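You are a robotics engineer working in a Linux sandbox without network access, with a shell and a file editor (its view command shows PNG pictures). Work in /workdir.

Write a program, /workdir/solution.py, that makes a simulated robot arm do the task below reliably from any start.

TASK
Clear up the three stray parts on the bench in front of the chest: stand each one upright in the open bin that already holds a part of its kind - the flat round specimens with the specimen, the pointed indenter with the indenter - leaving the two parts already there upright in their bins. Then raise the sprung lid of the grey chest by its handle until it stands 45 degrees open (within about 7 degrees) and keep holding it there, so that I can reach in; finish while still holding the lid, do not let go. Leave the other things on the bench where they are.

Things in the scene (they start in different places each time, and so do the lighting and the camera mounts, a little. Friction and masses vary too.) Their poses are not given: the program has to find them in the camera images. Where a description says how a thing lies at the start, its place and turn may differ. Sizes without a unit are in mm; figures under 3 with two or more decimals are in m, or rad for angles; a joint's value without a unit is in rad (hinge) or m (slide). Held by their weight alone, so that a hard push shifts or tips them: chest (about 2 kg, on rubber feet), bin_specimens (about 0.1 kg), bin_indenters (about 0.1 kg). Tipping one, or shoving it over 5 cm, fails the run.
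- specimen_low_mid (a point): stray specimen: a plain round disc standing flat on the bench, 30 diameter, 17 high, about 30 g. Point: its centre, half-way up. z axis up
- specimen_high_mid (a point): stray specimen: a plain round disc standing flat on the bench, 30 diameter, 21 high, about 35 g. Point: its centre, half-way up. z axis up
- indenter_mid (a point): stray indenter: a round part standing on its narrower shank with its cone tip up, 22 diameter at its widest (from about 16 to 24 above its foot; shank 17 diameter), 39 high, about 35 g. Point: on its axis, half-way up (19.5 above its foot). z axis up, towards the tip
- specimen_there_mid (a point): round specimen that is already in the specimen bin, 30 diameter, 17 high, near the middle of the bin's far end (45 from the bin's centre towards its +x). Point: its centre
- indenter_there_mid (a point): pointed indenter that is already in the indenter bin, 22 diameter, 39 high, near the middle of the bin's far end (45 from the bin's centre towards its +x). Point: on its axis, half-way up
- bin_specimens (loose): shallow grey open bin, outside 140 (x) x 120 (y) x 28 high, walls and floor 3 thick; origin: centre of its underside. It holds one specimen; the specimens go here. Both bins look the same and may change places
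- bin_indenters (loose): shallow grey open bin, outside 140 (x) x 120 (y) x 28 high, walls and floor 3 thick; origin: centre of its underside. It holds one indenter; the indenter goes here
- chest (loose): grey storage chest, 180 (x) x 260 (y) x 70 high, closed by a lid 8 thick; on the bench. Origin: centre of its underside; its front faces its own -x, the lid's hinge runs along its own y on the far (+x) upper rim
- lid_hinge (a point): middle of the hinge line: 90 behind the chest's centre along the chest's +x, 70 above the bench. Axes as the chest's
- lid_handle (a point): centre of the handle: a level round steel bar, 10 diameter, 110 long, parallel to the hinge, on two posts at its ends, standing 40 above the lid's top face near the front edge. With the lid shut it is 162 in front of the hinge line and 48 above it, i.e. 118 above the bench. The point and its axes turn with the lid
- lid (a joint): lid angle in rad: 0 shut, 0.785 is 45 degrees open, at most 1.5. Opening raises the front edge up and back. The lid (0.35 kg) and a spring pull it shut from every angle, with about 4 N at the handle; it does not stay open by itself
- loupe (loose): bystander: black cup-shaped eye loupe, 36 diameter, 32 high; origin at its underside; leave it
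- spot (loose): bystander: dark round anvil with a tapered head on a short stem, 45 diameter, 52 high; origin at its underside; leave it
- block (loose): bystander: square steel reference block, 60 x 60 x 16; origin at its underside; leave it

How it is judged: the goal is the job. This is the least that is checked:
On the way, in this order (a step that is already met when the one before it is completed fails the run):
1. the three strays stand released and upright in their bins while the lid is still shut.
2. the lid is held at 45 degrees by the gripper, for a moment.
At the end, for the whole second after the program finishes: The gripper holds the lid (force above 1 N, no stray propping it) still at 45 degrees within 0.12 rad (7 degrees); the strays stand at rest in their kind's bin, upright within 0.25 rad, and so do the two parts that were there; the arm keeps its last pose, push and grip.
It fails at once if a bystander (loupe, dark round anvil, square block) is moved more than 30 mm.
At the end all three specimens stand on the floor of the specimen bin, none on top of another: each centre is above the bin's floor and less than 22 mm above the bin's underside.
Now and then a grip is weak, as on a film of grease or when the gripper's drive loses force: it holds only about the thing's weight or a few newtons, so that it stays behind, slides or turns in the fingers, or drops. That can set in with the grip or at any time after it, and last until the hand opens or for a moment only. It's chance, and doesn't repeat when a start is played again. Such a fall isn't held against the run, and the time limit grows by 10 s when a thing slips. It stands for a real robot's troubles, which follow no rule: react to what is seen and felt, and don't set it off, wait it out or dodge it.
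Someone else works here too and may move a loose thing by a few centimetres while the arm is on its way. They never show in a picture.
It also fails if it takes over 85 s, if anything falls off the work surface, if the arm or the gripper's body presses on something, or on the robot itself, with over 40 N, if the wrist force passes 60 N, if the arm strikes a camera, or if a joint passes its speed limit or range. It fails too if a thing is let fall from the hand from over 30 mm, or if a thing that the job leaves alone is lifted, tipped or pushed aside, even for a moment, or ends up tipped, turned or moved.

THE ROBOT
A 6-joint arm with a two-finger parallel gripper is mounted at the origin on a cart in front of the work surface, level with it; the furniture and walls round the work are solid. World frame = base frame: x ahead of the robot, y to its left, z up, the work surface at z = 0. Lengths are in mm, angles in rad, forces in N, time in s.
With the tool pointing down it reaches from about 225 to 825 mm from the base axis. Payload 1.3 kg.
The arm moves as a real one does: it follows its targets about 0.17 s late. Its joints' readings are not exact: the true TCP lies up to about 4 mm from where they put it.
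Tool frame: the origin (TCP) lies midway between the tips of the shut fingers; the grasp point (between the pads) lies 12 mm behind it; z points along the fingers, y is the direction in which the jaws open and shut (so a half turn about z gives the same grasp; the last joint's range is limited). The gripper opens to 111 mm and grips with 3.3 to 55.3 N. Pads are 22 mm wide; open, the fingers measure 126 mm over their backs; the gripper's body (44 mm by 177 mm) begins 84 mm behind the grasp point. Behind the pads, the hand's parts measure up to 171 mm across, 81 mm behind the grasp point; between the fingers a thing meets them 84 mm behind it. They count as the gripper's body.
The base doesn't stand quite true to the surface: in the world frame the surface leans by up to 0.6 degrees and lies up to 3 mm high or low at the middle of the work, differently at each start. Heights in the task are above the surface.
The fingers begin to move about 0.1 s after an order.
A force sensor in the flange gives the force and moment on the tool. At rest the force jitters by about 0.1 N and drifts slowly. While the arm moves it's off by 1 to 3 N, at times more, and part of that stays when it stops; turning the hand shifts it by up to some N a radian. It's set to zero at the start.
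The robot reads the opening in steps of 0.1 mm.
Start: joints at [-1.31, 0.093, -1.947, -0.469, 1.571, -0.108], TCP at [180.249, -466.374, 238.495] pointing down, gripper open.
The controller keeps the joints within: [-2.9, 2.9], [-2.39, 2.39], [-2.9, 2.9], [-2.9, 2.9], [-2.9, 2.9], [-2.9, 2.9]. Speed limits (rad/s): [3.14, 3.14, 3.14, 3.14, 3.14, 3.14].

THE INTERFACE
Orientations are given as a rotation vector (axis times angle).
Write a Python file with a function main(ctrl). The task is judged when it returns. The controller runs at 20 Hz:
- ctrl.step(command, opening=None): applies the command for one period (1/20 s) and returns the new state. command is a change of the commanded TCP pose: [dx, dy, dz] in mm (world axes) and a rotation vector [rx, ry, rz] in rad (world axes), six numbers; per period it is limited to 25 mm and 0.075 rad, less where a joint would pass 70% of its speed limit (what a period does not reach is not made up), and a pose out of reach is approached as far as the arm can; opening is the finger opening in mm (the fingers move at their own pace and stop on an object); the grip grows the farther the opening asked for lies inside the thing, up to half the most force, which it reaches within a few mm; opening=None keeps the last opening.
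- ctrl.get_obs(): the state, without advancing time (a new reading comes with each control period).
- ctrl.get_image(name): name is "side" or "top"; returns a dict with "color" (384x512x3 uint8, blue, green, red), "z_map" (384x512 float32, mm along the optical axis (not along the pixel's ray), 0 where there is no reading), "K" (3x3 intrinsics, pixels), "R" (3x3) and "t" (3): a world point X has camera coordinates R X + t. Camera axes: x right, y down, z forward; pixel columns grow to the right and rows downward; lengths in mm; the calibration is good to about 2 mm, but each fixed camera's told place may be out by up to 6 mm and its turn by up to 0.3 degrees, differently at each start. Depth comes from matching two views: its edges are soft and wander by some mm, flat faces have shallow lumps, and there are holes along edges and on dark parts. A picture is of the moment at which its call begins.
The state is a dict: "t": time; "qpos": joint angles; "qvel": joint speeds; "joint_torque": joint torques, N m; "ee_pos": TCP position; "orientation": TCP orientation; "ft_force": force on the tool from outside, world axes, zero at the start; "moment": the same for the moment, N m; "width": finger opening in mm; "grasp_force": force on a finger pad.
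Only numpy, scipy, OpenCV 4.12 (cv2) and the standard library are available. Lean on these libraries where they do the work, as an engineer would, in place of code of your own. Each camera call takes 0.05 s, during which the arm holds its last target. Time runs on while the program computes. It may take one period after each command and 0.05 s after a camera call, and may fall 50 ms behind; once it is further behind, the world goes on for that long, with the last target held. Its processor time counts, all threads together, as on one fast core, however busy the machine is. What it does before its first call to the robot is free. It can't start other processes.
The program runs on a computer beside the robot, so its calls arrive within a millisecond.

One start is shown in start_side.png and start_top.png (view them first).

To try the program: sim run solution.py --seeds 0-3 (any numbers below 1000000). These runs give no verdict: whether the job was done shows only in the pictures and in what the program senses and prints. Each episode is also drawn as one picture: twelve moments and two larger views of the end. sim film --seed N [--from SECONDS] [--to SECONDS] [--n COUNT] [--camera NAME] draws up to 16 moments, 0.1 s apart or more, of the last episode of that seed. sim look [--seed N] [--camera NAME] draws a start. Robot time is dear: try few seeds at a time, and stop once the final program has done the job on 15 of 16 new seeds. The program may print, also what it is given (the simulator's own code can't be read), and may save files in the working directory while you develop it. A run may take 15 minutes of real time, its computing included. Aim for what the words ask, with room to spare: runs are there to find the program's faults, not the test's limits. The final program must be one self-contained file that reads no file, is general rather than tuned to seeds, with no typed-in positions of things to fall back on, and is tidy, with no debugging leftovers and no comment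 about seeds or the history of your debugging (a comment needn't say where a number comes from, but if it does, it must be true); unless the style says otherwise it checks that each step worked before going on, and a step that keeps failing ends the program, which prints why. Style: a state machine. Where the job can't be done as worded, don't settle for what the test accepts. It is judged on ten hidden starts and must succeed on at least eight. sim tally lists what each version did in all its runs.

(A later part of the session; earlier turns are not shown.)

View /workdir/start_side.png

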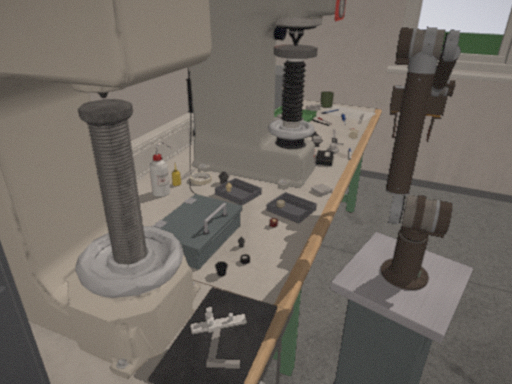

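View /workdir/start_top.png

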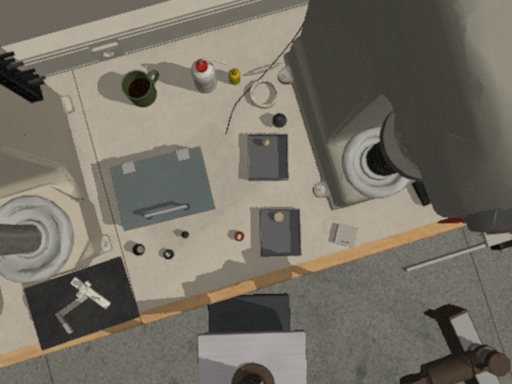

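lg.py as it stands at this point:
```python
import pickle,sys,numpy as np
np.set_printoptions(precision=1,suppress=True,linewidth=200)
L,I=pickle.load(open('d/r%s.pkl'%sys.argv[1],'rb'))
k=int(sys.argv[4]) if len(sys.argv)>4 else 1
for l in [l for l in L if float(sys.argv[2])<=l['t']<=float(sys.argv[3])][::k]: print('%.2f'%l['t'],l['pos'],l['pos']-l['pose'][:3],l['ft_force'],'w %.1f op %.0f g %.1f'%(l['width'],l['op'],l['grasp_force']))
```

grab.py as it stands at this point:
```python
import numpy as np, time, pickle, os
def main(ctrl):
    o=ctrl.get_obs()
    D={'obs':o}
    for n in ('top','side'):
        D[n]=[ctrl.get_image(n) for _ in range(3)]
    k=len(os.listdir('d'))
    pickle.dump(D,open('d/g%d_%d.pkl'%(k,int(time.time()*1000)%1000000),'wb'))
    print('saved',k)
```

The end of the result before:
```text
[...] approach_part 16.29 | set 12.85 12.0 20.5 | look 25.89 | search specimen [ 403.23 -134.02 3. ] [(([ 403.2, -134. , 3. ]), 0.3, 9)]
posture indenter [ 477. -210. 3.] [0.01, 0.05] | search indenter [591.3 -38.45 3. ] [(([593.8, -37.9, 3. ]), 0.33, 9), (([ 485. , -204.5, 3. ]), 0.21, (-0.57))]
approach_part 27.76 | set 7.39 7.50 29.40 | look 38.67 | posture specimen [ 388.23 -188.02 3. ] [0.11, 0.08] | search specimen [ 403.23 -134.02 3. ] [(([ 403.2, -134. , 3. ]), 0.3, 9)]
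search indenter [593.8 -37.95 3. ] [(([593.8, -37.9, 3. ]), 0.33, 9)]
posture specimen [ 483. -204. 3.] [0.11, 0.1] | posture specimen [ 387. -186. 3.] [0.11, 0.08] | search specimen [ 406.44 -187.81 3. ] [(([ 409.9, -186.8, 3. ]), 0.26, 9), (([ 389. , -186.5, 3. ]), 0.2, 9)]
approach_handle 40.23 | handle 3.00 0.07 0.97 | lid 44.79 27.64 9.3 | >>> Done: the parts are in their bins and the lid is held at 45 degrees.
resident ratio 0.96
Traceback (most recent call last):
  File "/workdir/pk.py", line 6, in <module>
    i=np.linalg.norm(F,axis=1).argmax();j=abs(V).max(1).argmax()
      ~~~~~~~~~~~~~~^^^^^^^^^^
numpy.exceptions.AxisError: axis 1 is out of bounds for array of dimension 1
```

```bash
cd /workdir; python3 lg.py 96970 36.5 39.6 1 | awk 'NR%2'; python3 - <<'E'
from dev import *
import pickle
def get(tag,t):
    L,I=pickle.load(open('d/r%s.pkl'%tag,'rb'));x=[x for x in I if x[0]=='top' and x[2]['t']>=t][0];return View(x[1],x[3])
T=[cv2.resize(get(*a).color[110:340,130:360].clip(0,255).astype(np.uint8),None,fx=2.8,fy=2.8,interpolation=2) for a in (('28727',0),('46689',2),('46689',6),('32457',15.5),('96970',39.2),('88609',38.7))]
cv2.imwrite('pics/m.png',np.vstack([np.hstack(T[:3]),np.hstack(T[3:])]))
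E
grep plate d/r46689.txt
```

View /workdir/pics/m.png

```text
36.51 [394.4 -97.4  46.3] [-0.4  3.6  0.8] [-0.   1.5 -0.5] w 29.4 op 0 g 24.0
36.61 [ 394.4 -101.5   45.8] [-0.3 -0.6  0.3] [ 1.1  1.3 -0. ] w 29.4 op 0 g 24.0
36.76 [ 394.5 -103.3   45.3] [-0.2 -2.3 -0.2] [ 0.5  1.  -0.8] w 29.4 op 0 g 24.0
36.86 [ 395.  -102.4   45.2] [ 0.2 -1.4  1.4] [ 0.2  1.  -0.4] w 29.4 op 0 g 24.0
36.96 [ 395.  -101.7   43.6] [ 0.2 -0.7 10.1] [-0.2  1.   0.1] w 29.4 op 0 g 24.0
37.06 [ 397.7 -101.5   38.8] [ 3.  -0.5 15.5] [0.6 0.8 0.9] w 29.4 op 0 g 24.0
37.16 [ 399.1 -100.3   30.3] [4.3 0.7 9.7] [1.2 0.3 0.2] w 29.4 op 0 g 24.0
37.26 [398.8 -99.8  24.2] [4.1 1.2 5.4] [ 0.3  1.2 -0.2] w 29.4 op 0 g 24.0
37.36 [ 397.7 -100.    20.7] [3.  0.9 3.7] [0.7 0.6 0.1] w 29.4 op 0 g 24.0
37.46 [397.1 -99.8  18.4] [2.4 1.2 3.2] [ 0.8  0.5 -0.2] w 29.4 op 0 g 24.0
37.56 [396.6 -99.8  16.3] [1.9 1.2 2.9] [ 0.3  1.2 -0.3] w 29.4 op 0 g 24.0
37.66 [396.3 -99.8  14.4] [1.5 1.1 2.8] [-0.1  1.2 -0.5] w 29.4 op 0 g 24.0
37.76 [396.1 -99.9  12.5] [1.4 1.1 2.7] [ 0.3  1.1 -0. ] w 29.4 op 0 g 24.0
37.86 [ 396.  -100.    10.7] [1.2 1.  2.1] [0.1 1.1 0.2] w 29.4 op 0 g 24.0
37.96 [ 395.7 -100.5    9.2] [1.  0.5 1.8] [0.7 1.3 0.2] w 29.4 op 0 g 24.0
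38.06 [ 396.1 -100.9    8.4] [1.4 0.  2.2] [-0.3  0.9  2.8] w 29.4 op 0 g 24.0
38.16 [ 396.4 -101.2    7.3] [ 1.6 -0.2  2.3] [-0.2  0.8  2.7] w 29.4 op 0 g 24.0
38.26 [ 396.4 -101.4    6. ] [ 1.6 -0.4  2.2] [0.3 1.3 2.4] w 29.5 op 0 g 24.0
38.36 [ 396.3 -101.4    4.8] [ 1.6 -0.4  2.2] [0.8 0.9 2.2] w 29.5 op 0 g 24.0
38.46 [ 396.4 -101.5    3.8] [ 1.7 -0.5  2.4] [-0.2  1.2  4.8] w 29.5 op 0 g 25.0
38.56 [ 397.6 -102.     3.7] [ 2.8 -1.  -0.3] [-0.6  0.9  9.5] w 29.6 op 0 g 24.7
38.66 [ 397.8 -102.1    3.7] [ 3.  -1.1 -0.3] [0.4 1.  8.4] w 29.6 op 46 g 24.0
38.76 [ 397.9 -101.7    3.7] [ 3.2 -0.7 -0.3] [1.9 1.3 9.1] w 39.3 op 46 g 4.1
38.86 [ 398.  -101.7    3.7] [ 3.3 -0.8 -2.3] [2.6 1.  9.1] w 45.1 op 46 g 4.4
38.96 [ 396.6 -101.5    3.9] [  1.8  -0.5 -14.4] [2.4 0.6 5.4] w 45.9 op 46 g 2.7
39.06 [391.2 -99.6   6.7] [ -3.5   1.3 -28.1] [-0.3  1.5 -1.8] w 46.0 op 46 g 0.0
39.16 [389.9 -99.2  18.9] [ -4.8   1.8 -28.3] [-0.4  0.8 -0.6] w 46.0 op 46 g 0.0
39.26 [390.2 -99.2  31.9] [ -3.2   0.7 -18.4] [0.5 0.8 0.8] w 46.0 op 46 g 0.0
39.36 [389.2 -98.8  39.9] [  4.8  -6.2 -19.1] [ 0.   1.5 -0.5] w 46.0 op 46 g 0.0
39.46 [387.3 -97.9  50.2] [ 18.6 -18.  -24.1] [1.1 1.4 0.7] w 46.0 op 46 g 0.0
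39.56 [374.7 -93.1  62.5] [ 26.  -29.4 -31.2] [ 0.6  0.9 -0.3] w 46.0 op 46 g 0.0
plate [0.75 0.5  0.  ] 0.16366206109523773
plate [-0.25  1.25  0.  ] 0.1138492226600647
plate [1.25 3.25 0.  ] 0.1353207230567932
plate [2.   0.25 0.  ] 0.07639123499393463
plate [0.75 2.   0.  ] 0.11995723843574524
plate [1.   3.25 0.  ] 0.1451779305934906
plate [ 2.75 -0.25  0.  ] 0.08495967090129852
plate [0.25 1.5  0.  ] 0.12034672498703003
```

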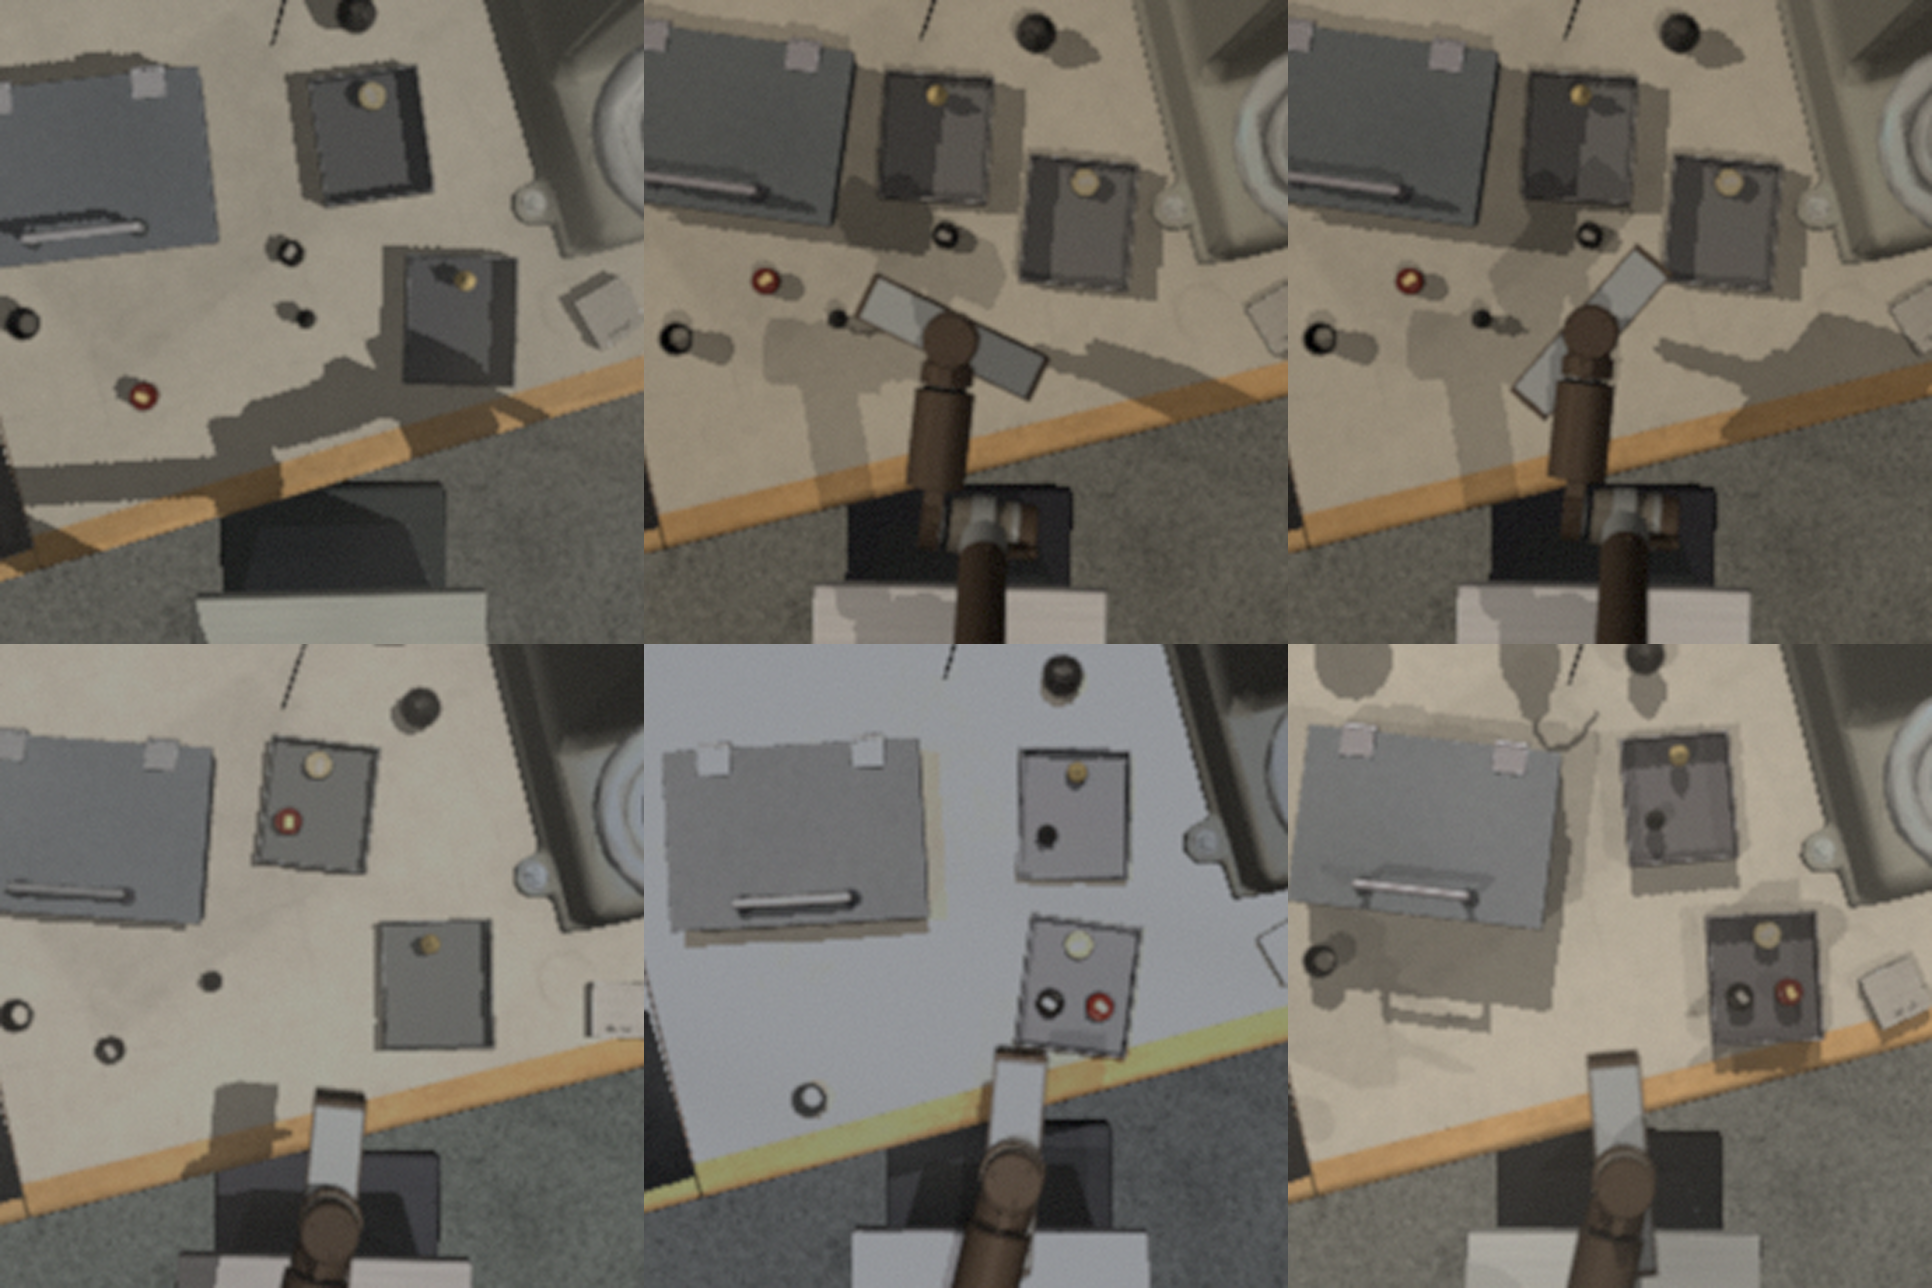

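```bash
cd /workdir; rm pics/look_*; for s in $(seq 100 147); do f=$(sim look --seed $s --camera top | cut -d' ' -f2); cp $f d/look$s.png; done; python3 -c "
import cv2,numpy as np
I=[]
for s in range(100,148):
    i=cv2.imread('d/look%d.png'%s)[105:295,100:340].copy();cv2.putText(i,str(s),(2,14),0,.5,(0,0,255),1);I.append(i)
cv2.imwrite('pics/m.png',np.vstack([np.hstack(I[k:k+8]) for k in range(0,48,8)]))"
```

View /workdir/pics/m.png

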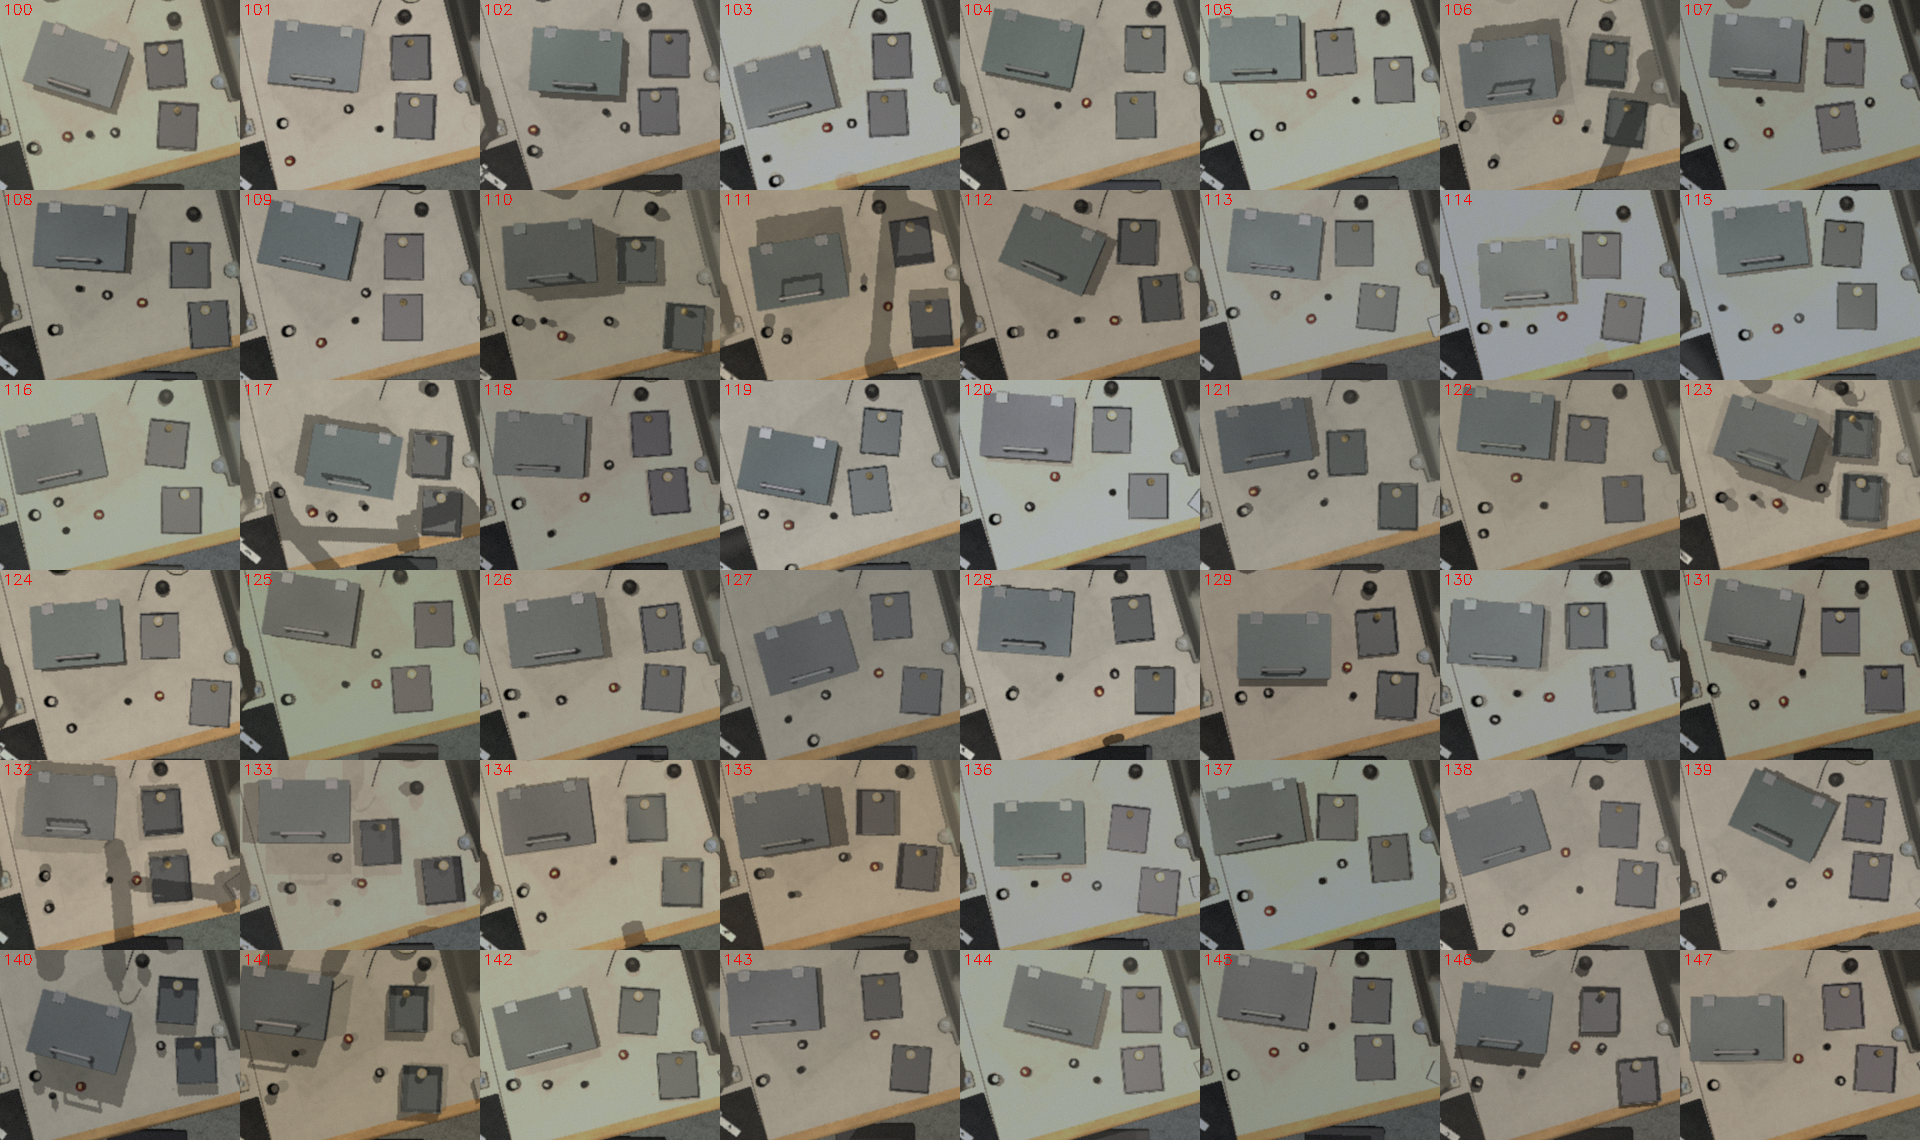

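```bash
cd /workdir; (sed '/^def main/,$d' solution.py; cat <<'E'
import pickle
def main(ctrl):
    D={'obs':ctrl.get_obs()}
    for n in ('top','side'): D[n]=[ctrl.get_image(n) for _ in range(3)]
    arm=Arm(ctrl,fit_bench(D['top'][0]));arm.opening=2
    arm.move(np.r_[300,60,150,-2,0]);arm.wait(.4)
    D['hand']=([ctrl.get_image('top') for _ in range(2)],ctrl.get_obs())
    tag='%d'%(abs(D['obs']['ee_pos'].sum())*1e4%1e5);print('tag',tag)
    pickle.dump(D,open('d/h%s.pkl'%tag,'wb'))
E
) > grab.py; sim run grab.py --seeds 20,106,110,111,117,123,132,133,135,140,141,146 | grep -E "^seed.*:|tag" | paste - -
```

```text
seed 20: ran (4.4 s)	    tag 28727
seed 106: ran (4.4 s)	    tag 46979
seed 110: ran (4.4 s)	    tag 5133
seed 111: ran (4.4 s)	    tag 68536
seed 117: ran (4.4 s)	    tag 42479
seed 123: ran (4.4 s)	    tag 9568
seed 132: ran (4.4 s)	    tag 32188
seed 133: ran (4.4 s)	    tag 56728
seed 135: ran (4.4 s)	    tag 84838
seed 140: ran (4.4 s)	    tag 16618
seed 141: ran (4.4 s)	    tag 60580
seed 146: ran (4.4 s)	    tag 27668
seed 20 drawn, picture: /workdir/pics/film_57_20.png	seed 106 drawn, picture: /workdir/pics/film_57_106.png
seed 110 drawn, picture: /workdir/pics/film_57_110.png	seed 111 drawn, picture: /workdir/pics/film_57_111.png
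seed 117 drawn, picture: /workdir/pics/film_57_117.png	seed 123 drawn, picture: /workdir/pics/film_57_123.png
seed 132 drawn, picture: /workdir/pics/film_57_132.png	seed 133 drawn, picture: /workdir/pics/film_57_133.png
seed 135 drawn, picture: /workdir/pics/film_57_135.png	seed 140 drawn, picture: /workdir/pics/film_57_140.png
seed 141 drawn, picture: /workdir/pics/film_57_141.png	seed 146 drawn, picture: /workdir/pics/film_57_146.png
```

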